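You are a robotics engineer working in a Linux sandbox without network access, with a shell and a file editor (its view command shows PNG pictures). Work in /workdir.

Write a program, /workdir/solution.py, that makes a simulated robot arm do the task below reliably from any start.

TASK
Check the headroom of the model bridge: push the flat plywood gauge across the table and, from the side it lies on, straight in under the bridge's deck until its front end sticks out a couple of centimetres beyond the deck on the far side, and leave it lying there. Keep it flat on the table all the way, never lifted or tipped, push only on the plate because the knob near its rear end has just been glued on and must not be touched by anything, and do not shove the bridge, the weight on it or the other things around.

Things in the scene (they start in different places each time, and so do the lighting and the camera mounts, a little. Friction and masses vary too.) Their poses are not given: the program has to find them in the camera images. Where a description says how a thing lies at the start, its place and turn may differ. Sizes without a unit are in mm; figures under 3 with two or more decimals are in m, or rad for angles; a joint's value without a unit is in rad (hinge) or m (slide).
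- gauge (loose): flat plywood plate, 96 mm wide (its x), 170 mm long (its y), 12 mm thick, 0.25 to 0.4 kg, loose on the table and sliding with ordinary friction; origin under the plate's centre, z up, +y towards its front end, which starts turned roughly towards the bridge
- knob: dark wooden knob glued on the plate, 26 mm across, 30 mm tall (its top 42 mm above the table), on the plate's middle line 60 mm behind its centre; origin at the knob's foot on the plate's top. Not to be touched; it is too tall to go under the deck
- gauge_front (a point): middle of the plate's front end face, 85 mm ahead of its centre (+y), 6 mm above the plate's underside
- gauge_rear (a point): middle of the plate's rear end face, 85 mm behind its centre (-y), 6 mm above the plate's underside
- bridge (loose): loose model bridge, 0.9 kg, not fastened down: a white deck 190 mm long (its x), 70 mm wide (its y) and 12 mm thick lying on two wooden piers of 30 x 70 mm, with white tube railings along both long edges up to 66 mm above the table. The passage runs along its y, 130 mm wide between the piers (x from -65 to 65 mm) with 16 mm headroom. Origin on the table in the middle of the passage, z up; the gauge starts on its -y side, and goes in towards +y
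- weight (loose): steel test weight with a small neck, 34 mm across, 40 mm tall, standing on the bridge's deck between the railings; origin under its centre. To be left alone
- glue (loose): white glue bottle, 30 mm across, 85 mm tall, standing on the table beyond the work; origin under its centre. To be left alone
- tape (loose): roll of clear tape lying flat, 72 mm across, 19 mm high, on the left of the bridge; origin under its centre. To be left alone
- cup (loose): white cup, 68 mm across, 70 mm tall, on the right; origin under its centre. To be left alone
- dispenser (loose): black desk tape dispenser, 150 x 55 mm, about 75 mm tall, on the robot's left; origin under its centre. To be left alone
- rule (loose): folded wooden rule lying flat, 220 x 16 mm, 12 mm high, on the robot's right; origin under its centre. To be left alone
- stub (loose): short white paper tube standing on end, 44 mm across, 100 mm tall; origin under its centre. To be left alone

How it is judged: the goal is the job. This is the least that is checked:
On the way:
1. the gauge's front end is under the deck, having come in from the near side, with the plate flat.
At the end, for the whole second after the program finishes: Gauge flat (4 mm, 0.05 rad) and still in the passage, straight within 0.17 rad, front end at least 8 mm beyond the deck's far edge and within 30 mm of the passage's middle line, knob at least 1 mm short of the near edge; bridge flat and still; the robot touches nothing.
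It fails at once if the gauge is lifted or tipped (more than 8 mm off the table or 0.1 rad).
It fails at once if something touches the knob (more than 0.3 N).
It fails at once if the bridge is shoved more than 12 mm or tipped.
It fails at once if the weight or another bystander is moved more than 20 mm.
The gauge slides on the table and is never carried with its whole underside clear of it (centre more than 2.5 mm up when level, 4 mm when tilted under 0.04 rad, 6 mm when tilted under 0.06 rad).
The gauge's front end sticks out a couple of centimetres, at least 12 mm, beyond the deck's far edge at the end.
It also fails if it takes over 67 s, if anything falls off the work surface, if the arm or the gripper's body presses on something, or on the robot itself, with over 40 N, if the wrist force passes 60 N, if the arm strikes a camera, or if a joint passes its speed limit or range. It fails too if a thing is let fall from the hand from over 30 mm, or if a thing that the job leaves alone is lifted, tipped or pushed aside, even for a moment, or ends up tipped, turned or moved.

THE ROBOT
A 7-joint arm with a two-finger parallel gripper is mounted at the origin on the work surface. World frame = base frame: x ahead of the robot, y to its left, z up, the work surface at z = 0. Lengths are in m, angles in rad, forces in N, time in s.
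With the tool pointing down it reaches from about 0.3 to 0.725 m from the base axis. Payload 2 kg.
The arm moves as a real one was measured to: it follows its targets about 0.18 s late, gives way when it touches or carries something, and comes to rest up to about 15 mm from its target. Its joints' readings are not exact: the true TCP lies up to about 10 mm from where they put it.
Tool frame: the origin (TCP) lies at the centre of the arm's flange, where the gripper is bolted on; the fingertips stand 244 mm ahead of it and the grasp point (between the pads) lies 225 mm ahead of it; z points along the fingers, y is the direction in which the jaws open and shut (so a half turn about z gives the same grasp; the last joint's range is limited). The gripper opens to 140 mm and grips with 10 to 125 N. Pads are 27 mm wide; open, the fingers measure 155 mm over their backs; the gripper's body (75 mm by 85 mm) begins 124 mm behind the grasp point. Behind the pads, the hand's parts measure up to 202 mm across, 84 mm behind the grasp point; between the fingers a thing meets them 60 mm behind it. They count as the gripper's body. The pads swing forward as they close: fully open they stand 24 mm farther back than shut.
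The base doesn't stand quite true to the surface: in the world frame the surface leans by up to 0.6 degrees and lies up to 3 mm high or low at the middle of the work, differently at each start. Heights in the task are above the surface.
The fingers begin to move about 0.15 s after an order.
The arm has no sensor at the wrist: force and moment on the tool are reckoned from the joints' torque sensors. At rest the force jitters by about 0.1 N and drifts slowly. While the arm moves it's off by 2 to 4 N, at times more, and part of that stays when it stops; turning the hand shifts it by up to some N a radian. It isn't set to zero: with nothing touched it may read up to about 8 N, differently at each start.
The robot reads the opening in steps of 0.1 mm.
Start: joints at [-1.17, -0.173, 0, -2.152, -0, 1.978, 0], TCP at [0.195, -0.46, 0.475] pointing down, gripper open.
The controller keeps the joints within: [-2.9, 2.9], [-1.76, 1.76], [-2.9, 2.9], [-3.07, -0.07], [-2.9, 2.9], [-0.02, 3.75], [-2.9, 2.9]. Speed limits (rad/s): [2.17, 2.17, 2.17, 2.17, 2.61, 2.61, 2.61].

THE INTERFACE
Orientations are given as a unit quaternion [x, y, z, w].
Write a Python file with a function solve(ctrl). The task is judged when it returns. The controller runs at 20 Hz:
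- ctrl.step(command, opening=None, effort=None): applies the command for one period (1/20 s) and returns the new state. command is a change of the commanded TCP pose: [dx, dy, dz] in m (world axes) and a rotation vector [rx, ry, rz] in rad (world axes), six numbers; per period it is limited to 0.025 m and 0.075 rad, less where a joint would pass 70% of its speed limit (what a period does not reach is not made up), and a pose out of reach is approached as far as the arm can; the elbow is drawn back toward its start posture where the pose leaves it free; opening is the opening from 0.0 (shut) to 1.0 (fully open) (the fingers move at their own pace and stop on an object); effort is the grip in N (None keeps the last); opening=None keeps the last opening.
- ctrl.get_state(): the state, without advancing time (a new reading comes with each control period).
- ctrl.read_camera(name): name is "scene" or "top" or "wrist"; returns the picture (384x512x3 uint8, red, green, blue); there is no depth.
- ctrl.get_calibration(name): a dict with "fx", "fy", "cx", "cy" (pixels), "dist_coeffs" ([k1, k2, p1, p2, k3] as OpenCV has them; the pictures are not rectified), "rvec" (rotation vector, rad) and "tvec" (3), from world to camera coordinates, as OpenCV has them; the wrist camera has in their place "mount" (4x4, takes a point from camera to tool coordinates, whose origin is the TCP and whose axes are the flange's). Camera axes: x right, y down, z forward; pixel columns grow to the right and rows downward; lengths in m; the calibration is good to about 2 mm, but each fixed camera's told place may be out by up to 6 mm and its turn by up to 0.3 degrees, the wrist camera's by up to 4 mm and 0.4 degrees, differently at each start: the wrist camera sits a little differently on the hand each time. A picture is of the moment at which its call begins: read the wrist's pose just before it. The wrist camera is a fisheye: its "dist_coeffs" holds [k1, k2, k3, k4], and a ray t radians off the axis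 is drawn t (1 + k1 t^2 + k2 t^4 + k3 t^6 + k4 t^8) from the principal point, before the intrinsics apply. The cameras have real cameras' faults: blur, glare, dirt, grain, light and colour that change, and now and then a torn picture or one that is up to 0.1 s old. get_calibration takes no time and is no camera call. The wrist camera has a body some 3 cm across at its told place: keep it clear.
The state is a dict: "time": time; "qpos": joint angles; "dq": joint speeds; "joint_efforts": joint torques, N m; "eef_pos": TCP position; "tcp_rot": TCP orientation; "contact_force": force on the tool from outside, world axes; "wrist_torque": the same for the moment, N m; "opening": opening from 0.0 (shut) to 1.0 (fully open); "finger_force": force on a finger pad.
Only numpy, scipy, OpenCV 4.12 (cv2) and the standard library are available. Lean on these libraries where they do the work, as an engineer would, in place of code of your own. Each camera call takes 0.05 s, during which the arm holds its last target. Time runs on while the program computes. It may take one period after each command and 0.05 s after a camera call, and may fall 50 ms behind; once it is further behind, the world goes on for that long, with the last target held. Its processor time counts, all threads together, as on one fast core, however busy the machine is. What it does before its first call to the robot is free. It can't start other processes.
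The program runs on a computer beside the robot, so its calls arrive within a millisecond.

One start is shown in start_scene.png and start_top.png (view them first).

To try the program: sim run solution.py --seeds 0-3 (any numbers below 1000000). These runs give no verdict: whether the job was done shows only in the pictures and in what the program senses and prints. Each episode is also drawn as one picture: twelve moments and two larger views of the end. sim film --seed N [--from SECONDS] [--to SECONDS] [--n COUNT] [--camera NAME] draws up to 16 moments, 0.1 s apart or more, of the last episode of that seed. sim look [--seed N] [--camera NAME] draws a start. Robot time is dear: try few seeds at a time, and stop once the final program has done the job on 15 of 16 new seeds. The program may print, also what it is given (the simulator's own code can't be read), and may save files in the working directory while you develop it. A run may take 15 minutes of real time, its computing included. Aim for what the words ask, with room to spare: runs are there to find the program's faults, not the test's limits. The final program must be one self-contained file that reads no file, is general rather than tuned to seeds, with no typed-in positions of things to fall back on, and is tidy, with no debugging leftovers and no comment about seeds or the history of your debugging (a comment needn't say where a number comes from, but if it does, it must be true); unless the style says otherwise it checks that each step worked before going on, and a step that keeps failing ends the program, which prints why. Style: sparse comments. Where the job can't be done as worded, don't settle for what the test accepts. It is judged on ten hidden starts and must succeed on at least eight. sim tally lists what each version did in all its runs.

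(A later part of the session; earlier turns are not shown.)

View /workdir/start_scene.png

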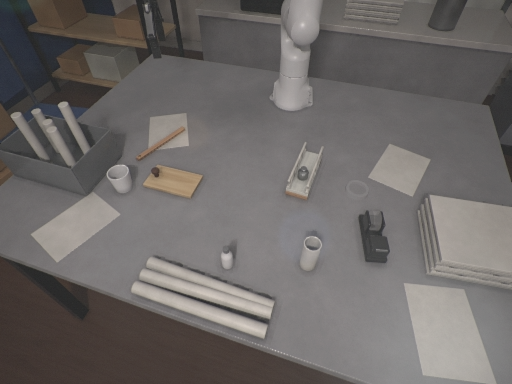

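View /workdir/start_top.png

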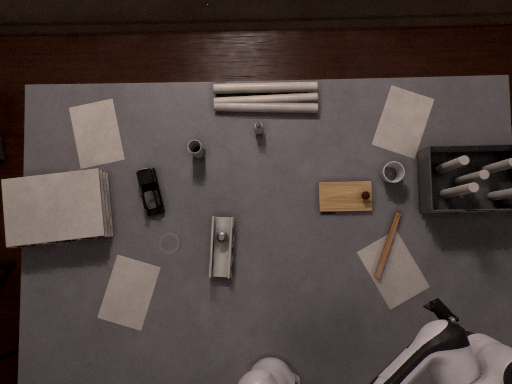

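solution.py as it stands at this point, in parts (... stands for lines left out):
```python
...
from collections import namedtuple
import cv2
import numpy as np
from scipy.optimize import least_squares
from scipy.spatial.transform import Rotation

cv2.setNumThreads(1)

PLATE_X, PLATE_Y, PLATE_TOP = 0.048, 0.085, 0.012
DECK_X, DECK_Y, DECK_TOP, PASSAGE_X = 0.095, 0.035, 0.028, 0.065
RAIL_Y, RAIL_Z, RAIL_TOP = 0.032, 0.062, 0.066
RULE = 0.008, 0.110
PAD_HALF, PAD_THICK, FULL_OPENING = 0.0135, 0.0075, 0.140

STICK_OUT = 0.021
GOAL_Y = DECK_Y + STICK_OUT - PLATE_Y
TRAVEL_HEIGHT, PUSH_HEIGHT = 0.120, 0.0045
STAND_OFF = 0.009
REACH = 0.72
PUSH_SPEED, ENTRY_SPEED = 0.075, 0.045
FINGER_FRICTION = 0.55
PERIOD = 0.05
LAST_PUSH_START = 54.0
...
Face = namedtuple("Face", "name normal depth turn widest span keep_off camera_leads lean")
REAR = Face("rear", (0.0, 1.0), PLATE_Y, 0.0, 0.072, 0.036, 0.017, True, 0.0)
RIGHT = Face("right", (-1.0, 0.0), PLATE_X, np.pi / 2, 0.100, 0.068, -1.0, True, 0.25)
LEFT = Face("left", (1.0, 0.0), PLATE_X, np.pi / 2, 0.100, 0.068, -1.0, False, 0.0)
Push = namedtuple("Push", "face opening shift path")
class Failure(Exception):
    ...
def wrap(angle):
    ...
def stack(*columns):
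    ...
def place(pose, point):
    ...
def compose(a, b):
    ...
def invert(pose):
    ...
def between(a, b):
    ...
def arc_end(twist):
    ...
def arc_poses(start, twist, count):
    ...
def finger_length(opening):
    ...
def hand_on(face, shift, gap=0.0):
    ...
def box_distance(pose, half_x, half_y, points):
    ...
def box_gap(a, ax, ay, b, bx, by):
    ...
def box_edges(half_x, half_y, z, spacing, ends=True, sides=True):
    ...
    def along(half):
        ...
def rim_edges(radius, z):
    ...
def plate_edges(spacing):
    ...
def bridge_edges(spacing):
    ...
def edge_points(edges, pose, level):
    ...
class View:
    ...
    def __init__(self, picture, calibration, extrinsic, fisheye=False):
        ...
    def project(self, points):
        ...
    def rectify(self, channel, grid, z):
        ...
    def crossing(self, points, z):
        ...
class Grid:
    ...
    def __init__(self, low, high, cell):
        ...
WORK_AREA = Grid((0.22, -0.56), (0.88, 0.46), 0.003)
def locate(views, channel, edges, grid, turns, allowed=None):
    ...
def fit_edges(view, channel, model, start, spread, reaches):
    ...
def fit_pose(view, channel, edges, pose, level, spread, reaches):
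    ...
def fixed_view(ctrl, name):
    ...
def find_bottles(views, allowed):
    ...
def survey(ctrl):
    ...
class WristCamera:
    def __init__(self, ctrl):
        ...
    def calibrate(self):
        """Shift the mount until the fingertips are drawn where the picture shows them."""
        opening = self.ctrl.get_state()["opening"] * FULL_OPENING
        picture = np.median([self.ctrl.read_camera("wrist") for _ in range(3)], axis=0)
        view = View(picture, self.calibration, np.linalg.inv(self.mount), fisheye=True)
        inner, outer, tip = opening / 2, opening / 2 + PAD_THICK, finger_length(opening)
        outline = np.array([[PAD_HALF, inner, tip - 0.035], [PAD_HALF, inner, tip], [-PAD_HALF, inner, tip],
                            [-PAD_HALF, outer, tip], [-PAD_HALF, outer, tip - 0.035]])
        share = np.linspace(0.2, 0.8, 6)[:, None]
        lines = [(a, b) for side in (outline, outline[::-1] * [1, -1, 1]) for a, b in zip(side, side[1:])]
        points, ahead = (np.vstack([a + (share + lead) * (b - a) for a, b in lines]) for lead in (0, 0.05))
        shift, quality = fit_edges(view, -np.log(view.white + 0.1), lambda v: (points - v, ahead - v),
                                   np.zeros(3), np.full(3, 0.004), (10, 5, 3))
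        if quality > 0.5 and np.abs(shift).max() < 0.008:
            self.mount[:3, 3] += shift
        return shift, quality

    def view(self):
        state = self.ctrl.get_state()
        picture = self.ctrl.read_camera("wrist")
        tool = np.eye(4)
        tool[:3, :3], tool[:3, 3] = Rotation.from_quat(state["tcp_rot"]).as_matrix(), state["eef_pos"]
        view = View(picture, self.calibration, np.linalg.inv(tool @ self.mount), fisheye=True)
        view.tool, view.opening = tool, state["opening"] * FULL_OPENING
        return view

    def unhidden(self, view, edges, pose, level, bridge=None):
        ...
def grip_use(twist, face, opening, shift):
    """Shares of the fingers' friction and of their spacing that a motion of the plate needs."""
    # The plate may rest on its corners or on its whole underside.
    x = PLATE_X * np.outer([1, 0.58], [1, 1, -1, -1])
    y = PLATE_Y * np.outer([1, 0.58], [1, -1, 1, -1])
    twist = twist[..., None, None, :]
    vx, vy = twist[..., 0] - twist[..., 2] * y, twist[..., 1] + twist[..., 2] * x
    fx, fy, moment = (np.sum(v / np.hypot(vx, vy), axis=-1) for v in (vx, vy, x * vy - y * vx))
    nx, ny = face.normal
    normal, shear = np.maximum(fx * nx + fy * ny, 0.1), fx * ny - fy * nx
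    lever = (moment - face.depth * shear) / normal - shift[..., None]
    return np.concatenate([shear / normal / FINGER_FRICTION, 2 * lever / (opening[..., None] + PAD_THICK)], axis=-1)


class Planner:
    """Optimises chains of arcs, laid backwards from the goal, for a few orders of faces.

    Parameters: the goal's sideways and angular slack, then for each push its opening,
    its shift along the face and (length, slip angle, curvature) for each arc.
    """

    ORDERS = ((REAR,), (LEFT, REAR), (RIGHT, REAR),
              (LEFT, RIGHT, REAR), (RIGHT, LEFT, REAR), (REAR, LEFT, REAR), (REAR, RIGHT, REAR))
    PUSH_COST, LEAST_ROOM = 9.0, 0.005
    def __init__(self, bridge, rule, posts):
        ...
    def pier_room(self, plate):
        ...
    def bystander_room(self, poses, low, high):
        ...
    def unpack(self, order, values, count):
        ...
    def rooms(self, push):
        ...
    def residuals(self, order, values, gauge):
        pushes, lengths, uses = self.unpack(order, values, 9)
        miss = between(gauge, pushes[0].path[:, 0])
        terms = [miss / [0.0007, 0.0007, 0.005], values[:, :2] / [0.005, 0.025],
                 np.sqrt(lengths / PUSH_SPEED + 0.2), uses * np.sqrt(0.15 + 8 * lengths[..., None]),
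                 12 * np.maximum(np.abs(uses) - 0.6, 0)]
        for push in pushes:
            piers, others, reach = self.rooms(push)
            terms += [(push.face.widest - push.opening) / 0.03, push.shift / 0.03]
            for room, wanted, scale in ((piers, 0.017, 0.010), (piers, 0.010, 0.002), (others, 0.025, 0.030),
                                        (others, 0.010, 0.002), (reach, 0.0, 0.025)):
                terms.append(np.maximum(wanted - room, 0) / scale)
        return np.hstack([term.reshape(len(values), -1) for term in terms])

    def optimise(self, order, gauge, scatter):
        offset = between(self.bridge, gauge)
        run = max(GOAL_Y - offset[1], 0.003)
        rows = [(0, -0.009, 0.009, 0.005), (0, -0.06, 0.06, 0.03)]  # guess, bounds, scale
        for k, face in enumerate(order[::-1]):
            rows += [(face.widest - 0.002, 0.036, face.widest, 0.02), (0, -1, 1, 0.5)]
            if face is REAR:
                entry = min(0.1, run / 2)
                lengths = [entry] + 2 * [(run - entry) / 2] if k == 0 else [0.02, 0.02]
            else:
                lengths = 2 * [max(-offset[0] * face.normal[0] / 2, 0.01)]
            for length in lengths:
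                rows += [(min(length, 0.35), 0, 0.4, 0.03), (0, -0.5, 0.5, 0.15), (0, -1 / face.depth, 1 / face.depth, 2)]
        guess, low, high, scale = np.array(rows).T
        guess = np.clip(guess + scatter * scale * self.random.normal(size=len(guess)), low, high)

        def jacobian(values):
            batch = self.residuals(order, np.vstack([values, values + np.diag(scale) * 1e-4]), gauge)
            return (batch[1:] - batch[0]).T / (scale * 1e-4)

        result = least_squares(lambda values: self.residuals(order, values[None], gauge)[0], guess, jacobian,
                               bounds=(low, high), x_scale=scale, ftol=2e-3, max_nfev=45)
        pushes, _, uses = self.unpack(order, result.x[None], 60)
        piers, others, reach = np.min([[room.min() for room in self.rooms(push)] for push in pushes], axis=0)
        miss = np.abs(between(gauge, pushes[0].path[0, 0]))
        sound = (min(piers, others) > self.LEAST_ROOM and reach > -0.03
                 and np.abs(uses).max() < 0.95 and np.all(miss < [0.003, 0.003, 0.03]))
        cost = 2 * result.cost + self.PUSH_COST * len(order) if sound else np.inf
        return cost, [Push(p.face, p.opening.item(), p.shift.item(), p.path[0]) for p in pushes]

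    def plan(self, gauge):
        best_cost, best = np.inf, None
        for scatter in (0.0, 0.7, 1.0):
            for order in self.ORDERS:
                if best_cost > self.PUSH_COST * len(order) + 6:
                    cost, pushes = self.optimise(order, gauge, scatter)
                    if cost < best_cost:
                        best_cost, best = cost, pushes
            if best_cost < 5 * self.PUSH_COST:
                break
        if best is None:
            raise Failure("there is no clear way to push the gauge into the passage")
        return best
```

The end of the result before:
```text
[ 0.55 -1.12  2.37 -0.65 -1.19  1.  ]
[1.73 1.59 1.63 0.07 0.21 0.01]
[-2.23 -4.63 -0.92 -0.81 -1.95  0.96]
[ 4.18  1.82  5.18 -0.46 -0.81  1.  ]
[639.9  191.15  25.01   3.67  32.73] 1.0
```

```bash
cd /workdir; python3 - <<'E'
s=open('solution.py').read()
s=s.replace('RAIL_Y, RAIL_Z, RAIL_TOP = 0.032,','RAIL_Y, RAIL_Z, RAIL_TOP = 0.0327,')
a=s.index('        inner, outer, tip = opening / 2'); b=s.index('        share = np.linspace(0.2, 0.8, 6)')
s=s[:a]+'''        # The pads' outline looks a little smaller than their nominal size.
        half, inner, outer, tip = 0.01285, opening / 2, opening / 2 + 0.0063, finger_length(opening)
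        outline = np.array([[half, inner, tip - 0.045], [half, inner, tip], [-half, inner, tip],
                            [-half, outer, tip], [-half, outer, tip - 0.045]])
'''+s[b:]
s=s.replace('-np.log(view.white + 0.1)','-2 * view.white')
s=s.replace('''        if quality > 0.5 and np.abs(shift).max() < 0.008:
            self.mount[:3, 3] += shift
        return shift, quality
''','''        if quality > 0.7 and np.abs(shift).max() < 0.008:
            self.mount[:3, 3] += shift
''')
s=s.replace('''        view.tool, view.opening = tool, state["opening"] * FULL_OPENING
''','''        view.tool, view.opening, view.hand = tool, state["opening"] * FULL_OPENING, hand_state(state)
''')
s=s.replace('PUSH_COST, LEAST_ROOM = 9.0, 0.005','PUSH_COST, LEAST_ROOM = 5.0, 0.005')
s=s.replace('''            terms += [(push.face.widest - push.opening) / 0.03, push.shift / 0.03]
''','''            inside = between(self.bridge, push.path)
            entered = np.clip((inside[..., 1] + PLATE_Y + DECK_Y + 0.015) / 0.03, 0, 1)
            terms += [(push.face.widest - push.opening) / 0.03, push.shift / 0.03, entered * inside[..., 2] / 0.15]
''')
s=s.replace('''        cost = 2 * result.cost + self.PUSH_COST * len(order) if sound else np.inf
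''','''        squeeze = max(0.012 - min(piers, others), 0) / 0.001
        cost = 2 * result.cost + squeeze + self.PUSH_COST * len(order) if sound else np.inf
''')
s=s.replace('if best_cost > self.PUSH_COST * len(order) + 6:','if best_cost > (self.PUSH_COST + 3) * len(order):')
s=s.replace('if best_cost < 5 * self.PUSH_COST:','if best_cost < 40:')
s+='''

# ------------------------------------------------------------------ motion

HAND_DOWN = Rotation.from_euler("ZX", [-np.pi / 2, np.pi])


def hand_rotation(turn, lean, roll):
    return Rotation.from_euler("ZXY", [turn, -lean, roll]) * HAND_DOWN


def hand_state(state):
    """(x, y, turn, z, lean, roll) of the point between the fingertips; at turn 0 the camera is on the +y side."""
    rotation = Rotation.from_quat(state["tcp_rot"])
    x, y, z = state["eef_pos"] + rotation.apply([0, 0, finger_length(state["opening"] * FULL_OPENING)])
    turn, pitch, roll = (rotation * HAND_DOWN.inv()).as_euler("ZXY")
    return np.array([x, y, wrap(turn - np.pi / 2) + np.pi / 2, z, -pitch, roll])


class Arm:
    """PI control of the fingertips, against the arm's lag and friction."""

    LAG, GAIN, INTEGRAL_GAIN = 0.17, 0.8, 4.5
    UNIT = np.array([0.001, 0.001, 0.005, 0.001, 0.005, 0.005])
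    SPEED = np.array([0.4, 0.4, 0.9, 0.17, 0.5, 0.5])

    def __init__(self, ctrl):
        self.ctrl = ctrl
        state = ctrl.get_state()
        self.target, self.integral = hand_state(state), np.zeros(6)
        self.sent = np.array(state["eef_pos"]), Rotation.from_quat(state["tcp_rot"])
        self.history = [(state["time"], self.target)]
        self.opening = state["opening"] * FULL_OPENING

    def time(self):
        return self.ctrl.get_state()["time"]

    def hand(self):
        return hand_state(self.ctrl.get_state())

    def force(self):
        return np.array(self.ctrl.get_state()["contact_force"])

    def step(self, target):
        state = self.ctrl.get_state()
        self.history = self.history[-10:] + [(state["time"] + PERIOD, target)]
        times, targets = zip(*self.history)
        error = [np.interp(state["time"] - self.LAG, times, axis) for axis in np.transpose(targets)] - hand_state(state)
        self.integral += self.INTEGRAL_GAIN * PERIOD * np.clip(error, -4 * self.UNIT, 4 * self.UNIT)
        self.integral = np.clip(self.integral, -25 * self.UNIT, 25 * self.UNIT)
        x, y, turn, z, lean, roll = target + self.integral + self.GAIN * np.clip(error, -8 * self.UNIT, 8 * self.UNIT)
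        rotation = hand_rotation(turn, lean, roll)
        position = [x, y, z] - rotation.apply([0, 0, finger_length(state["opening"] * FULL_OPENING)])
        move, spin = position - self.sent[0], (rotation * self.sent[1].inv()).as_rotvec()
        share = 1 / max(1, np.linalg.norm(move) / 0.0245, np.linalg.norm(spin) / 0.07)
        self.ctrl.step(np.r_[move, spin] * share, self.opening / FULL_OPENING)
        self.sent = self.sent[0] + move * share, Rotation.from_rotvec(spin * share) * self.sent[1]
        self.target = target

    def move(self, pose, z, lean=0.0, least_time=0.3):
        start, goal = self.target, np.r_[pose, z, lean, 0.0]
        span = np.abs(goal - start)
        span[:2] = np.hypot(*span[:2])
        steps = int(max(1.5 * np.max(span / self.SPEED), least_time) / PERIOD) + 1
        for share in np.arange(1, steps + 1) / steps:
            self.step(start + (goal - start) * share ** 2 * (3 - 2 * share))

    def settle(self, tolerance, timeout=1.5):
        """Hold the target until the hand is within so many UNITs of it; returns whether it got there."""
        for k in range(int(timeout / PERIOD)):
            self.step(self.target)
            if k > 2 and np.all((np.abs(self.hand() - self.target) / self.UNIT) < tolerance):
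                return True
        return False

    def rest(self):
        """Stand still long enough for a picture not to be stale."""
        self.settle(6.0, 0.6)
        for _ in range(4):
            self.ctrl.step(np.zeros(6))

    def touch_table(self, lowest):
        """Lower the fingertips until they stop on something, and return that height."""
        heights, forces = [], []
        while self.target[3] > lowest:
            self.step(self.target - [0, 0, 0, 0.025 * PERIOD, 0, 0])
            heights.append(self.hand()[3])
            forces.append(self.force()[2])
            rise = forces[-1] - np.median(forces)
            if len(heights) > 4 and (rise > 12 or (rise > 3.5 and heights[-3] - heights[-1] < 0.0005)):
                self.target = np.r_[self.target[:3], heights[-1], self.target[4:]]
                self.history = [(self.time(), self.target)]
                self.integral[3] = 0.0
                return heights[-1]
        return None


# --------------------------------------------------------------------- job

class Job:
    def __init__(self, ctrl):
        self.arm, self.camera = Arm(ctrl), WristCamera(ctrl)
        self.camera.calibrate()
        self.rough = survey(ctrl)
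        self.gauge, self.bridge = self.rough["gauge"], self.rough["bridge"]
        self.level = 0.005

    def look_over(self, pose, turn):
        hand = compose(np.r_[pose[:2], turn], (0, -0.08, 0))
        hand[:2] *= min(1, REACH / np.hypot(*hand[:2]))
        self.arm.move(hand, self.level + TRAVEL_HEIGHT)
        self.arm.rest()

    def measure(self, name, channel, edges, guess, bridge=None):
        """Pose of a thing and height of the table under it, from two wrist pictures that agree."""
        grid = Grid(guess[:2] - 0.16, guess[:2] + 0.16, 0.002)
        results = []
        for attempt in range(6):
            view = self.camera.view()
            reach, swing = (0.04, 8) if attempt < 3 else (0.07, 30)
            near = np.linalg.norm(grid.points - guess[:2], axis=-1) < reach
            seen = self.camera.unhidden(view, edges, guess, self.level, bridge)
            pose, _ = locate([view], channel, seen[::2] + [0, 0, self.level, 0, 0], grid,
                             guess[2] + np.radians(np.arange(-swing, swing + 1, 2)), near)
            seen = self.camera.unhidden(view, edges, pose, self.level, bridge)
            pose, level, quality = fit_pose(view, channel, seen, pose, self.level, (0.01, 0.01, 0.05, 0.01), (6, 3, 3))
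            if quality > 0.65:
                result = np.r_[pose, level]
                for other in results:
                    if np.all(np.abs(result - other) < [0.002, 0.002, 0.015, 0.003]):
                        return (result + other)[:3] / 2, (level + other[3]) / 2
                results.append(result)
        raise Failure(f"the wrist camera does not show the {name} clearly")

    def measure_bridge(self):
        self.bridge, self.level = self.measure("bridge", "white", bridge_edges(0.005), self.bridge)

    def measure_gauge(self):
        self.gauge, self.level = self.measure("gauge", "wood", plate_edges(0.006), self.gauge, self.bridge)

    def make_planner(self):
        """Carry the bystanders from the top camera's frame into the arm's, by way of gauge and bridge."""
        anchors = np.array([self.rough["gauge"][:2], self.rough["bridge"][:2]])
        shifts = np.array([self.gauge[:2], self.bridge[:2]]) - anchors

        def carried(point):
            return point[:2] + np.average(shifts, axis=0, weights=np.sum((anchors - point[:2]) ** 2, axis=1) ** -2)

        posts = [(self.rough["cup"], 0.036), (self.rough["stub"], 0.024)] + [(p, 0.018) for p in self.rough["bottles"]]
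        rule = np.r_[carried(self.rough["rule"]), self.rough["rule"][2]]
        return Planner(self.bridge, rule, [(*carried(point), radius) for point, radius in posts])

    def track(self, grip, level):
        """The hand's pose on the plate, the plate's pose and the table's height, or None if unsure."""
        view = self.camera.view()
        guess = compose(view.hand[:3], invert(grip))
        seen = self.camera.unhidden(view, plate_edges(0.006), guess, level, self.bridge)
        pose, level, quality = fit_pose(view, "wood", seen, guess, level, (0.005, 0.005, 0.04, 0.004), (9, 3))
        return (between(pose, view.hand[:3]), pose, level) if quality > 0.7 else None

    def set_down(self, push):
        """Bring the fingertips down beside the face; returns their height on the table and the hand's lean."""
        arm, face = self.arm, push.face
        stand = hand_on(face, push.shift, STAND_OFF)
        hand = compose(self.gauge, stand)
        lean = np.clip((np.hypot(*hand[:2]) - REACH + 0.02) / 0.25, 0, face.lean)
        arm.opening = push.opening
        arm.move(hand, self.level + TRAVEL_HEIGHT, lean)
        arm.settle(3.0, 0.8)
        arm.move(hand, self.level + 0.055, lean)
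        if face.camera_leads:
            arm.rest()
            self.measure_gauge()
            hand = compose(self.gauge, stand)
            arm.move(hand, self.level + 0.055, lean, least_time=0.1)
        if not arm.settle([2, 2, 4, 5, 5, 5], 2.5):
            raise Failure("the hand does not get to its place beside the gauge")
        arm.move(hand, self.level + 0.015, lean)
        floor = arm.touch_table(self.level - 0.02)
        if floor is None or floor > self.level + 0.009 + PAD_HALF * lean:
            return None, lean
        arm.move(hand, floor + PUSH_HEIGHT, lean, least_time=0.15)
        arm.settle([3, 3, 4, 1.5, 4, 4], 1.0)
        return floor, lean

    def slide(self, push, floor, lean):
        """Push the plate along the path; stops early, returning False, if it strays or jams."""
        arm, face = self.arm, push.face
        grip = hand_on(face, push.shift)
        stand = hand_on(face, push.shift, STAND_OFF)
        along = np.r_[0, np.cumsum(np.linalg.norm(np.diff(push.path, axis=0) * [1, 1, 0.1], axis=1) + 1e-9)]
        miss = self.gauge - push.path[0]
        miss[2] = wrap(miss[2])
        path = push.path + miss * np.clip(1 - along / max(along[-1], 0.01) / 0.7, 0, 1)[:, None]
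        path[:, 2] += self.gauge[2] - path[0, 2]
        seen = self.track(stand, self.level) if face.camera_leads else None
        first_level = level = seen[2] if seen else self.level
        calm, held, strikes = arm.force(), grip.copy(), 0
        done, speed, clock, count = -STAND_OFF, 0.01, arm.time(), 0
        while True:
            elapsed, clock = max(min(arm.time() - clock, 2 * PERIOD), PERIOD), arm.time()
            plate = np.array([np.interp(done, along, axis) for axis in path.T])
            near = between(self.bridge, plate)[1] > -PLATE_Y - DECK_Y - 0.03
            limit = 0.025 if done < 0.003 else ENTRY_SPEED if near else PUSH_SPEED
            speed = min(limit, speed + 0.15 * elapsed, 0.01 + (along[-1] - done))
            done = min(done + speed * elapsed, along[-1])
            self.gauge = np.array([np.interp(done, along, axis) for axis in path.T])
            hand = compose(self.gauge, held + (stand - grip) * max(-done, 0) / STAND_OFF)
            arm.step(np.r_[hand, floor + PUSH_HEIGHT + np.clip(level - first_level, -0.007, 0.007), lean, 0])
            if done >= along[-1]:
                arm.settle([1.5, 1.5, 4, 3, 4, 4], 0.6)
                return True
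            if np.linalg.norm((arm.force() - calm)[:2]) > 14:
                break
            count += 1
            if face.camera_leads and done > 0.008 and count % 4 == 0:
                seen = self.track(held, level)
                if seen is None or np.any(np.abs(seen[0] - grip) > [0.011, 0.011, 0.08]):
                    strikes += 1
                    if strikes == 3:
                        break
                else:
                    strikes = 0
                    held[:2] += 0.3 * (seen[0] - held)[:2]
                    level += 0.3 * (seen[2] - level)
        self.gauge = compose(arm.hand()[:3], invert(held))
        return False

    def withdraw(self, face, lean):
        hand = self.arm.hand()
        back = place(np.array([0, 0, self.gauge[2]]), -0.008 * np.array(face.normal))
        pose = hand[:3] + np.r_[back, 0]
        self.arm.move(pose, self.arm.target[3], lean)
        self.arm.settle([3, 3, 9, 9, 9, 9], 0.6)
        self.arm.move(pose, self.level + TRAVEL_HEIGHT, lean)

    def result(self):
        """How far the front end sticks out, how far it is off the middle line, and the gauge's skew."""
        side, ahead, skew = between(self.bridge, compose(self.gauge, (0, PLATE_Y, 0)))
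        return ahead - DECK_Y, side, skew

    def run(self):
        self.arm.opening = RIGHT.widest
        self.look_over(self.bridge, self.bridge[2])
        self.measure_bridge()
        self.gauge = self.gauge + (self.bridge - self.rough["bridge"]) * [1, 1, 0]
        self.look_over(self.gauge, self.gauge[2])
        self.measure_gauge()
        planner = self.make_planner()
        misses = 0
        while True:
            push = planner.plan(self.gauge)[0]
            if self.arm.time() > LAST_PUSH_START:
                raise Failure("there is no time left for another push")
            floor, lean = self.set_down(push)
            if floor is None:
                self.arm.move(self.arm.target[:3], self.level + TRAVEL_HEIGHT, lean)
                misses += 1
            else:
                misses += not self.slide(push, floor, lean)
                self.withdraw(push.face, lean)
            if self.result()[0] > -DECK_Y:
                self.look_over(self.bridge, self.bridge[2])
                self.measure_bridge()
            else:
                self.look_over(self.gauge, self.gauge[2] + push.face.turn)
            self.measure_gauge()
            out, side, skew = self.result()
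            if out > STICK_OUT - 0.005:
                break
            if misses > 2:
                raise Failure("the pushes keep going wrong")
        if out > STICK_OUT + 0.015 or abs(side) > 0.02 or abs(skew) > 0.12:
            raise Failure("the gauge went through, but too far or askew")
        print(f"Done: the gauge sticks out {out * 1e3:.0f} mm, {side * 1e3:+.0f} mm off the middle, skew {skew:+.3f} rad.")


def solve(ctrl):
    try:
        Job(ctrl).run()
    except Failure as reason:
        print(f"Stopped: {reason}.")
'''
open('solution.py','w').write(s)
E
cat > dev/hooks.py <<'E'

import pickle, time as _t
np.set_printoptions(suppress=True,precision=1,linewidth=200)
_L={'steps':[],'pics':[],'track':[]}; _U=np.array([1e3,1e3,57.3]); _C={}
def _wrap(cls,name,after):
    f=getattr(cls,name)
    def g(self,*a,**k):
        r=f(self,*a,**k); after(self,r,*a,**k); return r
    setattr(cls,name,g)
def _now(): return _C['c'].get_state()['time']
_wrap(Arm,'step',lambda s,r,t:_L['steps'].append((_now(),t,s.hand(),s.force(),s.integral.copy(),_C.get('ph'),s.ctrl.get_state()['qpos'])))
def _m(s,r,name,*a): print('%.1f %s'%(_now(),name),r[0]*_U,'lvl %.1f'%(r[1]*1e3),'was',a[2]*_U,'q%.2f'%_C['q'])
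_wrap(Job,'measure',_m)
_fp=fit_pose
def fit_pose(*a):
    r=_fp(*a); _C['q']=r[2]; return r
def _p(s,r,g):
    print('%.1f plan'%_now(),between(s.bridge,g)*_U,[(p.face.name,round(p.opening*1e3),round(p.shift*1e3),(np.array([x.min() for x in s.rooms(Push(p.face,np.array([[p.opening]]),np.array([[p.shift]]),p.path[None]))])*1e3).round().tolist()) for p in r]); _C['pl']=s
_wrap(Planner,'plan',_p)
_wrap(Arm,'touch_table',lambda s,r,l:print('%.1f touch'%_now(),r and round(r*1e3,1),'expected %.1f'%((l+.02)*1e3)))
def _tr(s,r,grip,level):
    _L['track'].append((_now(),r,_C['q'],r and _C['pl'].pier_room(r[1]),r and _C['pl'].bystander_room(r[1],(PLATE_X,PLATE_Y),(PLATE_X,PLATE_Y)),s.arm.hand()[3]))
_wrap(Job,'track',_tr)
_sl=Job.slide
def _slide(s,push,floor,lean):
    _C['ph']='slide'; n=len(_L['steps']); m=len(_L['track']); r=_sl(s,push,floor,lean); _C['ph']=None
    st=_L['steps'][n:]; T=np.array([x[0] for x in st]); tg=np.array([x[1] for x in st]); h=np.array([x[2] for x in st]); F=np.array([x[3] for x in st])
    e=(h-np.array([np.interp(T-.17,T,a) for a in tg.T]).T)*[1e3,1e3,57.3,1e3,57.3,57.3]
    print('%.1f slide'%_now(),r,'lean %.2f'%lean,'err lo',e.min(0),'hi',e.max(0),'F',np.abs(F-F[0]).max(0))
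    tr=_L['track'][m:]; ok=[t for t in tr if t[1]]
    if len(ok)>1:
        d=np.array([t[1][0]-hand_on(push.face,push.shift) for t in ok[1:]])*_U; ht=np.array([t[5]-t[1][2] for t in ok])*1e3-(floor-ok[0][1][2])*1e3
        print('     track %d/%d'%(len(ok),len(tr)),'slip lo',d.min(0),'hi',d.max(0),'height %.1f..%.1f'%(ht.min(),ht.max()),'dlevel %.1f'%((ok[-1][1][2]-ok[0][1][2])*1e3),'pier %.1f other %.1f'%(min(t[3] for t in ok)*1e3,min(t[4] for t in ok)*1e3))
    return r
Job.slide=_slide
_wrap(WristCamera,'calibrate',lambda s,r:print('mount',(s.mount-s.calibration['mount'])[:3,3]*1e3))
_wrap(Job,'make_planner',lambda s,r:_L.update(rough=s.rough,posts=r.posts,rule=r.rule,mount=s.camera.mount))
_solve=solve
def solve(ctrl):
    class C:
        def __getattr__(s,n): return getattr(ctrl,n)
        def read_camera(s,n):
            st=ctrl.get_state(); im=ctrl.read_camera(n); _L['pics'].append((n,st,im,_C.get('ph'))); return im
    _C['c']=ctrl
    try: _solve(C())
    finally:
        _L['cal']={n:ctrl.get_calibration(n) for n in ('top','scene','wrist')}
        _L['end']={n:ctrl.read_camera(n) for n in ('top','scene','wrist')}
        f='/workdir/dev/log_%d.pkl'%_t.time_ns(); pickle.dump(_L,open(f,'wb')); print(f)
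E
cat > dev/go.sh <<'E'
cd /workdir; cat solution.py dev/hooks.py > dev/run.py; sim run dev/run.py --seeds $1 > dev/out.txt; mkdir -p dev/l
python3 - <<'P'
import re,os
t=open('dev/out.txt').read()
for s,f in re.findall(r'seed (\d+): .*?(/workdir/dev/log_\d+.pkl)',t,re.S): os.rename(f,'dev/l/%d.pkl'%int(s))
P
grep -v 'dev/log_' dev/out.txt
E
python3 -c "
import solution as S,numpy as np
print(S.hand_rotation(0,.2,0).as_matrix().round(2), S.hand_state(dict(tcp_rot=S.hand_rotation(2,.2,.05).as_quat(),eef_pos=np.zeros(3),opening=1)))"
OMP_NUM_THREADS=1 OPENBLAS_NUM_THREADS=1 python3 dev/t_plan.py | grep -v '^  '; bash dev/go.sh 1
```

```text
[[ 0.   -1.   -0.  ]
 [-0.98 -0.   -0.2 ]
 [ 0.2   0.   -0.98]] [ 0.04425037  0.00816438  2.         -0.21525491  0.2         0.05      ]
01 0.28 [-129. -420.  -10.] :12
02 0.21 [ -46. -172.   -9.] :22 le:14
03 0.57 [ -88. -349.  -20.] :inf le:19 ri:16
04 0.06 [ -13. -283.   10.] :9
05 0.04 [ -47. -455.   -9.] :11
06 0.37 [  53. -170.  -11.] :inf le:inf ri:14
07 0.75 [-157. -391.    8.] :20 le:18 ri:20
08 0.86 [-113. -241.  -35.] :18 le:24 ri:23
09 0.15 [-117. -360.    2.] :15
10 0.33 [  43. -198.   38.] :inf le:15
11 0.16 [ -85. -226.  -16.] :15
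12 0.08 [ -18. -208.   -9.] :8
13 0.30 [-162. -350.  -11.] :13
14 2.71 [-184. -202.   19.] :inf le:34 ri:inf leri:41 rile:39 rele:39 reri:inf
15 0.10 [ -89. -392.  -25.] :11
16 0.78 [ 132. -179.   44.] :22 le:28 ri:16
17 0.48 [ -87. -257.   20.] :inf le:15
18 0.08 [  11. -271.   10.] :9
19 0.91 [ 155. -272.    7.] :49 le:22 ri:16
20 0.19 [ -87. -155.    5.] :inf le:14
21 0.98 [  24. -404.  -42.] :18 le:20 ri:17
22 1.06 [-134. -197.  -16.] :inf le:17 ri:55
23 0.11 [ -30. -265.  -10.] :9
24 0.32 [-109. -153.   -4.] :inf le:14
25 0.06 [  14. -392.   -0.] :10
26 0.28 [ -85. -180.   -0.] :inf le:14
27 0.31 [  70. -412.  -20.] :13
28 0.09 [  26. -357.   -6.] :10
29 0.26 [ 124. -429.    2.] :12
30 0.29 [-153. -180.  -24.] :inf le:15
seed 1: ran (22.06 s, 0.16 s of it while the program computed)
  peaks (forces smoothed over 0.04 s; joint_speed as a share of its limit): {'wrist_N': 12.08, 'joint_speed': 0.46}
  printed:
    mount [-0.7 -3.4  2.7]
    3.9 bridge [644.1 191.6   1.4] lvl 0.6 was [630.4 210.1   1.6] q1.00
    6.1 gauge [ 521.8 -238.4   -8.4] lvl 2.6 was [ 530.6 -234.2   -8.3] q1.00
    6.2 plan [-132.8 -426.9   -9.8] [('rear', 68, -2, [16.0, 13.0, 71.0])]
    7.9 gauge [ 522.2 -236.2   -8.3] lvl 2.4 was [ 521.8 -238.4   -8.4] q1.00
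    9.0 touch 5.3 expected 2.4
    18.2 slide True lean 0.00 err lo [-8.3 -3.1 -1.5 -1.2 -0.3 -0.9] hi [1.9 4.6 1.4 4.7 0.3 0.1] F [3.1 3.3 2.9]
         track 31/31 slip lo [-0.8  0.5 -0.2] hi [2.5 0.8 0. ] height 3.5..8.9 dlevel -0.2 pier 14.1 other 48.6
    20.5 bridge [643.2 191.4   1.4] lvl 0.2 was [644.1 191.6   1.4] q1.00
    20.6 gauge [646.3 159.9   1.2] lvl 2.9 was [644.9 162.7   1.4] q0.98
    Done: the gauge sticks out 18 mm, +3 mm off the middle, skew -0.004 rad.
seed 1 drawn, picture: /workdir/pics/film_35_1.png
1 run
```

View /workdir/pics/film_35_1.png

```bash
cd /workdir; cat > dev/show.py <<'E'
import sys,pickle,numpy as np
np.set_printoptions(suppress=True,precision=1,linewidth=220,floatmode='fixed',sign=' ')
L=pickle.load(open('dev/l/%s.pkl'%sys.argv[1],'rb')); st=L['steps']; U=np.array([1e3,1e3,57.3,1e3,57.3,57.3])
T=np.array([x[0] for x in st]); tg=np.array([x[1] for x in st])
for t,g,h,F,I,ph,q in st[::int(sys.argv[4])]:
    if float(sys.argv[2])<t<float(sys.argv[3]):
        e=h-np.array([np.interp(t-.17,T,a) for a in tg.T]); print('%.2f'%t,(g*U)[:4],'e',e*U,'I',I*U,'F',F)
E
python3 dev/show.py 1 7.8 19 2
```

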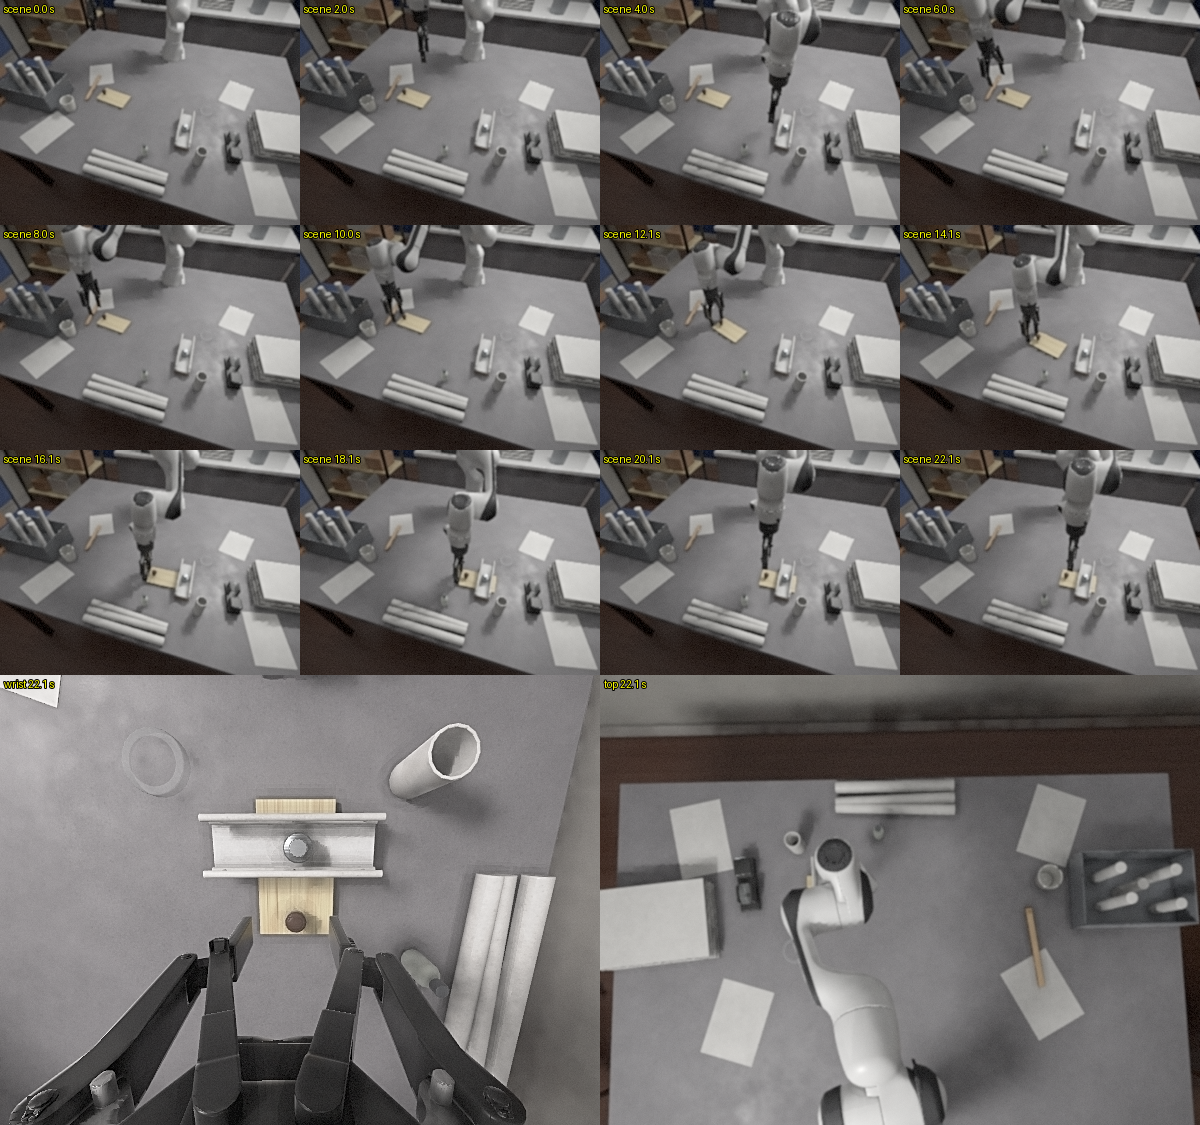

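```text
7.96 [ 504.6 -342.8   -8.4   57.5] e [ 3.5 -3.9  0.3  4.4  0.2 -0.7] I [-0.3  2.5 -0.7 -1.0 -0.6 -0.8] F [-0.3 -4.5 -0.2]
8.06 [ 504.7 -342.3   -8.3   57.4] e [ 1.0 -2.2  0.3  2.0  0.1 -0.4] I [-1.6  4.2 -0.8 -2.7 -0.7 -0.5] F [-1.9 -2.5 -0.7]
8.16 [ 504.7 -342.3   -8.3   57.4] e [-1.9 -0.9  0.1 -1.1 -0.1 -0.0] I [-1.7  5.0 -1.0 -3.2 -0.8 -0.4] F [-0.2 -2.5 -1.4]
8.26 [ 504.7 -342.3   -8.3   57.4] e [-2.2  0.5  0.1 -2.1 -0.2  0.1] I [-0.7  5.2 -1.0 -2.5 -0.7 -0.4] F [-2.2 -3.5 -1.4]
8.36 [ 504.7 -342.3   -8.3   55.7] e [-1.5  1.5  0.0 -2.2 -0.2  0.0] I [ 0.2  4.8 -1.0 -1.5 -0.6 -0.4] F [-1.7 -5.1 -0.7]
8.46 [ 504.7 -342.3   -8.3   44.7] e [-1.2  2.1  0.0 -2.2 -0.2  0.0] I [ 0.8  4.1 -1.0 -0.6 -0.5 -0.4] F [-2.1 -3.6 -1.0]
8.56 [ 504.7 -342.3   -8.3   30.1] e [-1.2  2.1 -0.0  1.2 -0.3  0.1] I [ 1.3  3.1 -1.0  0.2 -0.4 -0.4] F [-2.3 -3.4  0.3]
8.66 [ 504.7 -342.3   -8.3   19.1] e [-0.4  1.4 -0.0  7.9 -0.2  0.0] I [ 1.8  2.2 -1.0 -1.0 -0.3 -0.5] F [-1.3 -3.2  0.2]
8.76 [ 504.7 -342.3   -8.3   16.2] e [ 0.5  0.5 -0.0  9.3 -0.1 -0.0] I [ 1.9  1.7 -1.0 -2.8 -0.2 -0.5] F [-1.6 -3.1 -1.0]
8.86 [ 504.7 -342.3   -8.3   13.7] e [ 0.2  0.5 -0.0  1.8 -0.2  0.1] I [ 1.6  1.5 -1.0 -4.6 -0.1 -0.5] F [-1.5 -3.3  0.2]
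8.96 [ 504.7 -342.3   -8.3   11.2] e [-0.4  0.7 -0.0 -7.4 -0.2  0.3] I [ 1.6  1.2 -1.0 -4.2 -0.1 -0.5] F [-2.6 -2.5 -3.5]
9.06 [ 504.7 -342.3   -8.3    6.5] e [ 0.6  0.1 -0.0 -6.0 -0.1  0.1] I [ 1.8  1.0 -1.0  0.0  0.0 -0.7] F [-0.0 -3.1 -0.4]
9.16 [ 504.7 -342.3   -8.3    9.8] e [ 2.0 -0.8 -0.0 -2.1 -0.0 -0.1] I [ 1.4  1.0 -1.0 -0.9  0.1 -0.7] F [-1.0 -5.0  0.1]
9.26 [ 504.7 -342.3   -8.3    9.8] e [ 2.0 -0.8 -0.0  0.4 -0.0 -0.1] I [ 0.5  1.4 -0.9 -2.1  0.1 -0.6] F [-1.5 -3.7 -0.1]
9.36 [ 504.7 -342.3   -8.3    9.8] e [ 1.3 -0.4 -0.0 -2.2 -0.0 -0.1] I [-0.4  1.7 -0.9 -1.9  0.1 -0.6] F [-1.8 -3.4 -0.5]
9.46 [ 504.7 -342.3   -8.3    9.8] e [ 1.1 -0.2 -0.0 -2.4 -0.1 -0.0] I [-0.9  1.9 -0.9 -0.9  0.1 -0.6] F [-1.4 -3.7 -1.3]
9.56 [ 504.7 -342.3   -8.3    9.8] e [ 1.0 -0.2 -0.0 -2.4 -0.1 -0.0] I [-1.4  2.0 -0.9  0.2  0.2 -0.6] F [-1.3 -3.5 -0.9]
9.66 [ 504.7 -342.3   -8.3    9.8] e [ 1.2 -0.3 -0.0 -2.1 -0.1 -0.1] I [-1.9  2.1 -0.9  1.3  0.2 -0.5] F [-1.2 -3.4 -0.4]
9.76 [ 504.7 -342.3   -8.3    9.8] e [ 1.5 -0.5 -0.0 -1.4 -0.0 -0.1] I [-2.4  2.2 -0.8  2.1  0.2 -0.5] F [-1.9 -3.0 -0.4]
9.91 [ 505.0 -340.2   -8.3    9.8] e [ 2.0 -0.9 -0.0 -0.2  0.0 -0.2] I [-3.2  2.6 -0.8  2.5  0.2 -0.4] F [-3.4 -3.4 -1.5]
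10.01 [ 505.4 -337.7   -8.3    9.8] e [ 1.8 -1.2 -0.0 -0.1  0.0 -0.2] I [-4.1  3.0 -0.8  2.5  0.2 -0.3] F [-2.2 -4.0 -1.8]
10.11 [ 505.7 -335.2   -8.3    9.8] e [ 1.0 -1.5 -0.1 -0.6 -0.1 -0.1] I [-4.9  3.6 -0.8  2.6  0.2 -0.2] F [-1.8 -4.2 -0.4]
10.21 [ 506.0 -332.8   -8.4    9.8] e [ 0.3 -0.9 -0.1 -1.1 -0.2 -0.0] I [-5.3  4.2 -0.8  2.9  0.3 -0.2] F [-0.3 -5.0 -2.6]
10.31 [ 505.9 -330.3   -8.7    9.8] e [ 0.2  0.3 -0.1 -1.1 -0.3  0.0] I [-5.4  4.5 -0.7  3.5  0.3 -0.2] F [-0.9 -3.2 -1.5]
10.41 [ 505.7 -326.7   -9.1    9.8] e [ 0.5  1.4 -0.1 -0.3 -0.3  0.1] I [-5.5  4.2 -0.7  3.9  0.5 -0.2] F [-1.2 -4.3 -1.2]
10.51 [ 505.6 -321.6   -9.7    9.8] e [ 0.5  1.8 -0.1  0.3 -0.3  0.1] I [-5.7  3.5 -0.6  3.9  0.6 -0.2] F [-0.3 -3.2 -1.4]
10.61 [ 505.4 -315.0  -10.4    9.8] e [ 0.3  0.8 -0.1  0.3 -0.3  0.1] I [-5.9  2.7 -0.6  3.8  0.8 -0.3] F [ 0.3 -5.2 -2.6]
10.76 [ 505.3 -303.5  -11.7    9.8] e [ 0.3 -2.4  0.1  0.4 -0.1  0.0] I [-6.0  3.1 -0.6  3.6  0.8 -0.3] F [-1.3 -6.1 -1.4]
10.86 [ 505.4 -296.0  -12.5    9.8] e [ 0.5 -3.0  0.1  0.4 -0.0  0.0] I [-6.1  4.4 -0.6  3.5  0.9 -0.3] F [-0.6 -3.9  0.2]
11.01 [ 505.7 -284.6  -13.8    9.8] e [ 1.2  0.5  0.2  0.3 -0.1  0.1] I [-6.5  5.0 -0.6  3.3  0.9 -0.3] F [-0.7 -4.9 -1.0]
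11.11 [ 506.1 -277.2  -14.6    9.8] e [ 1.2  2.0  0.1  0.2 -0.1  0.1] I [-7.1  4.6 -0.7  3.2  0.9 -0.4] F [-1.4 -4.4 -2.5]
11.26 [ 506.9 -265.9  -15.8    9.8] e [ 0.0  1.1  0.1  0.2 -0.0  0.1] I [-7.4  3.6 -0.7  3.1  0.9 -0.4] F [-1.2 -4.8 -1.4]
11.36 [ 507.6 -258.5  -16.7    9.8] e [-0.9 -0.8 -0.0  0.2  0.0  0.1] I [-7.3  3.4 -0.8  3.1  0.9 -0.4] F [-0.6 -5.1 -1.9]
11.51 [ 508.7 -247.3  -17.9    9.7] e [-1.1 -1.6  0.0  0.1  0.0  0.1] I [-6.7  4.0 -0.7  3.0  0.9 -0.5] F [-1.2 -5.1 -1.3]
11.61 [ 509.7 -239.9  -18.8    9.7] e [-0.5 -0.5 -0.0  0.0  0.0  0.1] I [-6.2  4.7 -0.7  3.0  0.9 -0.5] F [-2.6 -4.8 -1.2]
11.76 [ 511.3 -228.7  -20.0    9.7] e [ 0.7  2.1  0.1 -0.0  0.0  0.1] I [-6.4  4.2 -0.7  3.0  0.9 -0.6] F [-1.9 -3.7 -1.9]
11.86 [ 512.5 -221.4  -20.9    9.7] e [ 0.4  1.8  0.0 -0.0  0.0  0.1] I [-6.6  3.2 -0.8  3.0  0.9 -0.6] F [-1.6 -5.1 -1.3]
12.01 [ 514.5 -210.3  -22.1    9.6] e [-1.0 -0.6  0.0 -0.0  0.1  0.1] I [-6.5  2.8 -0.8  3.0  0.9 -0.7] F [-2.0 -5.4 -1.3]
12.11 [ 516.0 -203.0  -23.0    9.6] e [-1.4 -1.7 -0.1 -0.0  0.1  0.1] I [-6.0  3.3 -0.8  3.0  0.8 -0.7] F [-2.8 -5.0 -1.8]
12.26 [ 518.4 -192.0  -24.2    9.6] e [-0.4  0.1  0.1 -0.1  0.0  0.1] I [-5.5  3.7 -0.7  3.1  0.8 -0.7] F [-2.9 -5.6 -0.7]
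12.36 [ 520.2 -184.7  -25.0    9.6] e [ 0.2  1.5  0.0 -0.1  0.0  0.1] I [-5.4  3.5 -0.8  3.1  0.8 -0.8] F [-3.0 -4.7 -0.9]
12.51 [ 523.0 -173.8  -26.3    9.5] e [ 0.1  1.6  0.1 -0.1  0.1  0.1] I [-5.6  2.6 -0.8  3.2  0.8 -0.8] F [-2.7 -3.7  0.9]
12.61 [ 525.1 -166.6  -27.1    9.5] e [-0.7  0.2 -0.0 -0.1  0.1  0.1] I [-5.5  2.0 -0.8  3.2  0.8 -0.9] F [-3.2 -3.8 -0.3]
12.76 [ 528.3 -155.8  -28.4    9.5] e [-1.2 -1.2  0.0 -0.2  0.1  0.1] I [-5.0  2.3 -0.8  3.3  0.7 -0.9] F [-5.2 -4.8 -0.3]
12.86 [ 534.1 -150.9  -27.4    9.5] e [-0.9 -0.8  0.0 -0.1  0.1  0.1] I [-4.5  2.8 -0.8  3.3  0.7 -1.0] F [-3.5 -3.8 -1.2]
13.01 [ 543.2 -143.7  -25.6    9.5] e [-2.9  3.0 -0.0 -0.0  0.0  0.0] I [-4.1  2.5 -0.9  3.4  0.7 -1.0] F [-2.7 -6.0 -0.4]
13.11 [ 549.1 -138.7  -24.4    9.5] e [-6.7  4.6 -0.6  0.2  0.0 -0.0] I [-2.6  0.9 -0.8  3.4  0.6 -1.0] F [-3.1 -4.3 -2.4]
13.26 [ 557.7 -131.0  -22.6    9.6] e [-8.3  1.9 -1.3  3.2  0.1 -0.6] I [-0.8 -0.7 -0.4  2.7  0.6 -0.9] F [-3.5 -3.2 -1.9]
13.36 [ 563.3 -125.8  -21.3    9.6] e [-5.9 -0.3 -1.4  4.7  0.1 -0.9] I [ 1.0 -1.3  0.1  1.1  0.6 -0.6] F [-3.0 -5.0 -0.9]
13.51 [ 572.2 -117.9  -19.5    9.7] e [-2.7 -0.6 -1.1  3.5  0.1 -0.6] I [ 2.7 -1.0  0.6 -0.7  0.5 -0.2] F [-2.7 -4.5  1.2]
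13.61 [ 577.6 -112.3  -18.3    9.7] e [-1.9 -0.2 -0.7  1.8  0.1 -0.4] I [ 3.8 -0.8  1.0 -2.1  0.5  0.0] F [-3.3 -3.8 -0.3]
13.76 [ 586.0 -103.9  -16.5    9.5] e [-1.1  0.2 -0.5 -0.3  0.0 -0.1] I [ 4.4 -0.9  1.3 -2.4  0.5  0.1] F [-2.0 -3.9 -1.7]
13.86 [591.0 -98.1 -15.3   9.5] e [-1.2 -0.1 -0.4 -0.4  0.0 -0.1] I [ 4.9 -0.9  1.5 -2.2  0.5  0.2] F [-3.2 -3.7 -2.4]
14.01 [598.9 -89.2 -13.5   9.4] e [-1.2  0.3 -0.3 -0.4 -0.0 -0.1] I [ 5.4 -1.0  1.6 -2.0  0.5  0.2] F [-1.6 -4.7 -1.4]
14.11 [603.6 -83.1 -12.3   9.4] e [-1.3  0.5 -0.2 -0.2  0.0 -0.1] I [ 6.0 -1.2  1.7 -1.9  0.5  0.3] F [-1.4 -5.3 -1.6]
14.26 [610.9 -73.8 -10.4   9.3] e [-0.6  0.4 -0.2 -0.2  0.0 -0.0] I [ 6.4 -1.5  1.8 -1.8  0.5  0.3] F [-3.0 -4.3 -1.3]
14.36 [615.3 -67.4  -9.2   9.3] e [-0.4 -0.1 -0.1 -0.1  0.0 -0.0] I [ 6.7 -1.6  1.9 -1.7  0.5  0.3] F [-3.0 -3.9 -2.7]
14.51 [622.0 -57.7  -7.4   9.2] e [-0.1 -0.5 -0.1 -0.2  0.0 -0.0] I [ 6.7 -1.5  1.9 -1.6  0.4  0.3] F [-1.0 -4.4 -2.0]
14.61 [625.2 -52.4  -6.5   9.2] e [-0.3 -0.6 -0.1 -0.1  0.0 -0.0] I [ 6.8 -1.2  1.9 -1.6  0.4  0.3] F [-1.2 -4.5 -1.9]
14.76 [629.0 -46.3  -5.4   9.1] e [ 0.0  0.2 -0.1 -0.1 -0.0 -0.0] I [ 6.9 -1.1  2.0 -1.5  0.4  0.3] F [-2.3 -3.9 -2.0]
14.86 [631.3 -42.2  -4.6   9.1] e [ 0.6  1.0  0.1 -0.1  0.0 -0.0] I [ 6.8 -1.3  2.0 -1.5  0.4  0.3] F [-2.2 -3.7 -2.2]
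15.01 [634.8 -36.1  -3.5   9.1] e [ 0.6  0.0  0.1 -0.1 -0.0  0.0] I [ 6.5 -1.6  1.9 -1.5  0.4  0.3] F [-1.4 -6.2 -1.7]
15.11 [637.0 -32.0  -2.8   9.1] e [ 0.2 -1.1  0.0  0.0  0.0  0.0] I [ 6.2 -1.5  1.9 -1.4  0.4  0.3] F [-1.9 -7.2  0.4]
15.26 [640.3 -25.7  -1.7   9.0] e [-0.1 -1.3 -0.1  0.0 -0.0 -0.0] I [ 6.2 -0.9  1.9 -1.5  0.4  0.3] F [-0.6 -4.1 -3.0]
15.36 [642.4 -21.5  -1.0   9.0] e [-0.1 -0.5  0.0  0.1  0.0 -0.0] I [ 6.2 -0.4  1.9 -1.5  0.4  0.3] F [ 0.1 -4.9 -0.3]
15.51 [645.4 -15.1   0.1   9.0] e [ 0.1  1.0  0.0  0.1  0.0 -0.0] I [ 6.2 -0.6  1.9 -1.5  0.4  0.3] F [-0.9 -4.7 -2.6]
15.61 [647.3 -10.8   0.8   9.0] e [ 0.1  0.7  0.0  0.1  0.0 -0.0] I [ 6.1 -1.0  1.9 -1.5  0.4  0.3] F [-1.4 -4.5 -2.0]
15.76 [647.4  -4.1   0.9   8.9] e [-0.0 -0.6 -0.1  0.1 -0.0  0.0] I [ 6.1 -1.1  1.9 -1.6  0.4  0.3] F [-1.0 -2.9 -1.2]
15.86 [ 647.5    0.4    0.9    8.9] e [ 0.7 -1.3  0.1  0.1 -0.0 -0.0] I [ 6.0 -0.7  1.9 -1.6  0.5  0.3] F [-2.8 -4.7 -1.1]
16.01 [ 647.6    7.2    1.0    8.9] e [ 1.5 -0.4  0.7  0.0 -0.0 -0.0] I [ 5.5 -0.3  1.8 -1.6  0.5  0.3] F [-1.0 -5.3  0.5]
16.11 [ 647.6   11.7    1.0    8.9] e [ 1.4  0.2  1.1  0.1 -0.0 -0.0] I [ 4.9 -0.1  1.4 -1.6  0.5  0.4] F [-0.3 -5.3 -0.5]
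16.26 [ 647.7   18.4    1.0    8.9] e [ 1.2  0.2  1.4  0.0 -0.0 -0.0] I [ 4.3 -0.4  0.9 -1.7  0.5  0.4] F [-1.4 -3.6 -0.9]
16.36 [ 647.7   22.9    1.1    8.9] e [ 0.9 -0.8  1.0 -0.1  0.0 -0.0] I [ 3.7 -0.3  0.4 -1.7  0.5  0.4] F [-1.2 -5.4 -0.1]
16.51 [ 647.8   29.7    1.1    8.9] e [ 0.6 -2.0  0.6 -0.2  0.1  0.0] I [ 3.4  0.3  0.0 -1.6  0.5  0.4] F [-1.2 -5.6 -0.1]
16.61 [ 647.8   34.1    1.2    8.9] e [ 0.4 -1.5  0.5 -0.1  0.1  0.0] I [ 3.2  1.2 -0.2 -1.6  0.4  0.4] F [-1.1 -4.0 -0.1]
16.76 [ 647.9   40.0    1.2    9.0] e [ 0.0  0.2  0.4 -0.1  0.1  0.0] I [ 3.0  1.5 -0.4 -1.5  0.4  0.4] F [ 0.3 -4.7 -1.3]
16.86 [ 647.9   43.4    1.3    9.0] e [-0.2  0.4  0.4 -0.1  0.2 -0.0] I [ 3.1  1.3 -0.6 -1.4  0.3  0.4] F [-0.2 -2.3 -1.0]
17.01 [ 647.9   47.9    1.3    9.0] e [-0.4 -1.0  0.2 -0.1  0.2 -0.0] I [ 3.2  1.4 -0.7 -1.4  0.2  0.4] F [-1.3 -5.0 -1.0]
17.11 [ 647.9   50.6    1.3    9.0] e [-0.5 -2.0  0.2 -0.1  0.2  0.0] I [ 3.4  1.9 -0.8 -1.4  0.1  0.4] F [-0.8 -4.0 -1.3]
17.26 [ 647.9   54.1    1.3    9.1] e [-0.4 -1.8  0.2 -0.1  0.3  0.0] I [ 3.6  2.9 -0.9 -1.3  0.0  0.4] F [-1.1 -4.7 -1.0]
17.36 [ 647.9   56.1    1.4    9.1] e [-0.3 -1.1  0.2 -0.2  0.3 -0.0] I [ 3.8  3.6 -1.0 -1.2 -0.1  0.4] F [ 0.6 -4.1 -2.7]
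17.51 [ 648.0   58.8    1.4    9.2] e [-0.1 -0.0  0.2 -0.2  0.2 -0.0] I [ 3.8  3.8 -1.1 -1.2 -0.2  0.4] F [-0.5 -4.9 -2.1]
17.61 [ 648.0   60.3    1.4    9.2] e [-0.1 -0.3  0.1 -0.3  0.1  0.0] I [ 3.9  3.8 -1.1 -1.0 -0.3  0.4] F [-0.9 -3.7 -1.5]
17.76 [ 648.0   62.4    1.4    9.3] e [-0.2 -1.2  0.0 -0.3  0.1  0.0] I [ 3.9  4.1 -1.2 -0.9 -0.3  0.4] F [-1.0 -2.8 -2.0]
17.86 [ 648.0   63.6    1.4    9.3] e [-0.1 -1.3  0.0 -0.3  0.1  0.0] I [ 4.0  4.7 -1.2 -0.8 -0.4  0.4] F [-0.1 -3.0 -0.8]
18.01 [ 648.0   64.8    1.4    9.4] e [-0.1 -0.0  0.0 -0.3  0.0  0.0] I [ 4.1  5.0 -1.2 -0.6 -0.4  0.4] F [-1.5 -3.8 -2.0]
18.11 [ 648.0   64.8    1.4    9.4] e [-0.1  0.6  0.0 -0.3  0.0  0.0] I [ 4.1  4.9 -1.2 -0.5 -0.4  0.4] F [-0.3 -4.5 -1.4]
18.21 [ 648.0   64.8    1.4    9.4] e [-0.1  0.7  0.0 -0.2  0.0  0.0] I [ 4.2  4.6 -1.2 -0.3 -0.4  0.4] F [-0.6 -5.4 -0.9]
18.31 [ 648.0   62.9    1.4    9.4] e [ 0.2  0.6 -0.1 -0.0 -0.0  0.0] I [ 4.2  4.3 -1.2 -0.2 -0.4  0.3] F [-0.4 -5.5 -0.8]
18.41 [ 648.1   59.4    1.4    9.4] e [ 0.7  0.3 -0.2  0.3 -0.0 -0.0] I [ 4.0  4.1 -1.1 -0.2 -0.4  0.4] F [-0.9 -3.8 -0.6]
18.51 [ 648.1   57.5    1.4    9.4] e [ 0.8  0.8 -0.4  0.3  0.0 -0.0] I [ 3.7  3.9 -1.0 -0.4 -0.4  0.4] F [-1.9 -2.8 -1.6]
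18.61 [ 648.1   57.5    1.4    9.4] e [ 0.9  1.4 -0.6  0.2  0.1 -0.0] I [ 3.3  3.5 -0.8 -0.5 -0.5  0.4] F [-0.2 -2.6 -1.4]
18.71 [ 648.1   57.5    1.4    9.4] e [ 1.0  0.6 -0.7  0.1  0.2 -0.0] I [ 2.9  2.9 -0.5 -0.5 -0.5  0.4] F [ 0.0 -3.7 -1.2]
18.81 [ 648.1   57.5    1.4   12.5] e [ 1.0 -0.1 -0.8  0.1  0.2 -0.0] I [ 2.4  2.7 -0.2 -0.6 -0.6  0.4] F [ 0.2 -3.5 -2.1]
18.91 [ 648.1   57.5    1.4   21.1] e [ 0.9  0.1 -0.7 -0.4  0.2  0.0] I [ 2.0  2.8  0.2 -0.6 -0.7  0.4] F [-0.1 -4.4 -1.9]
```

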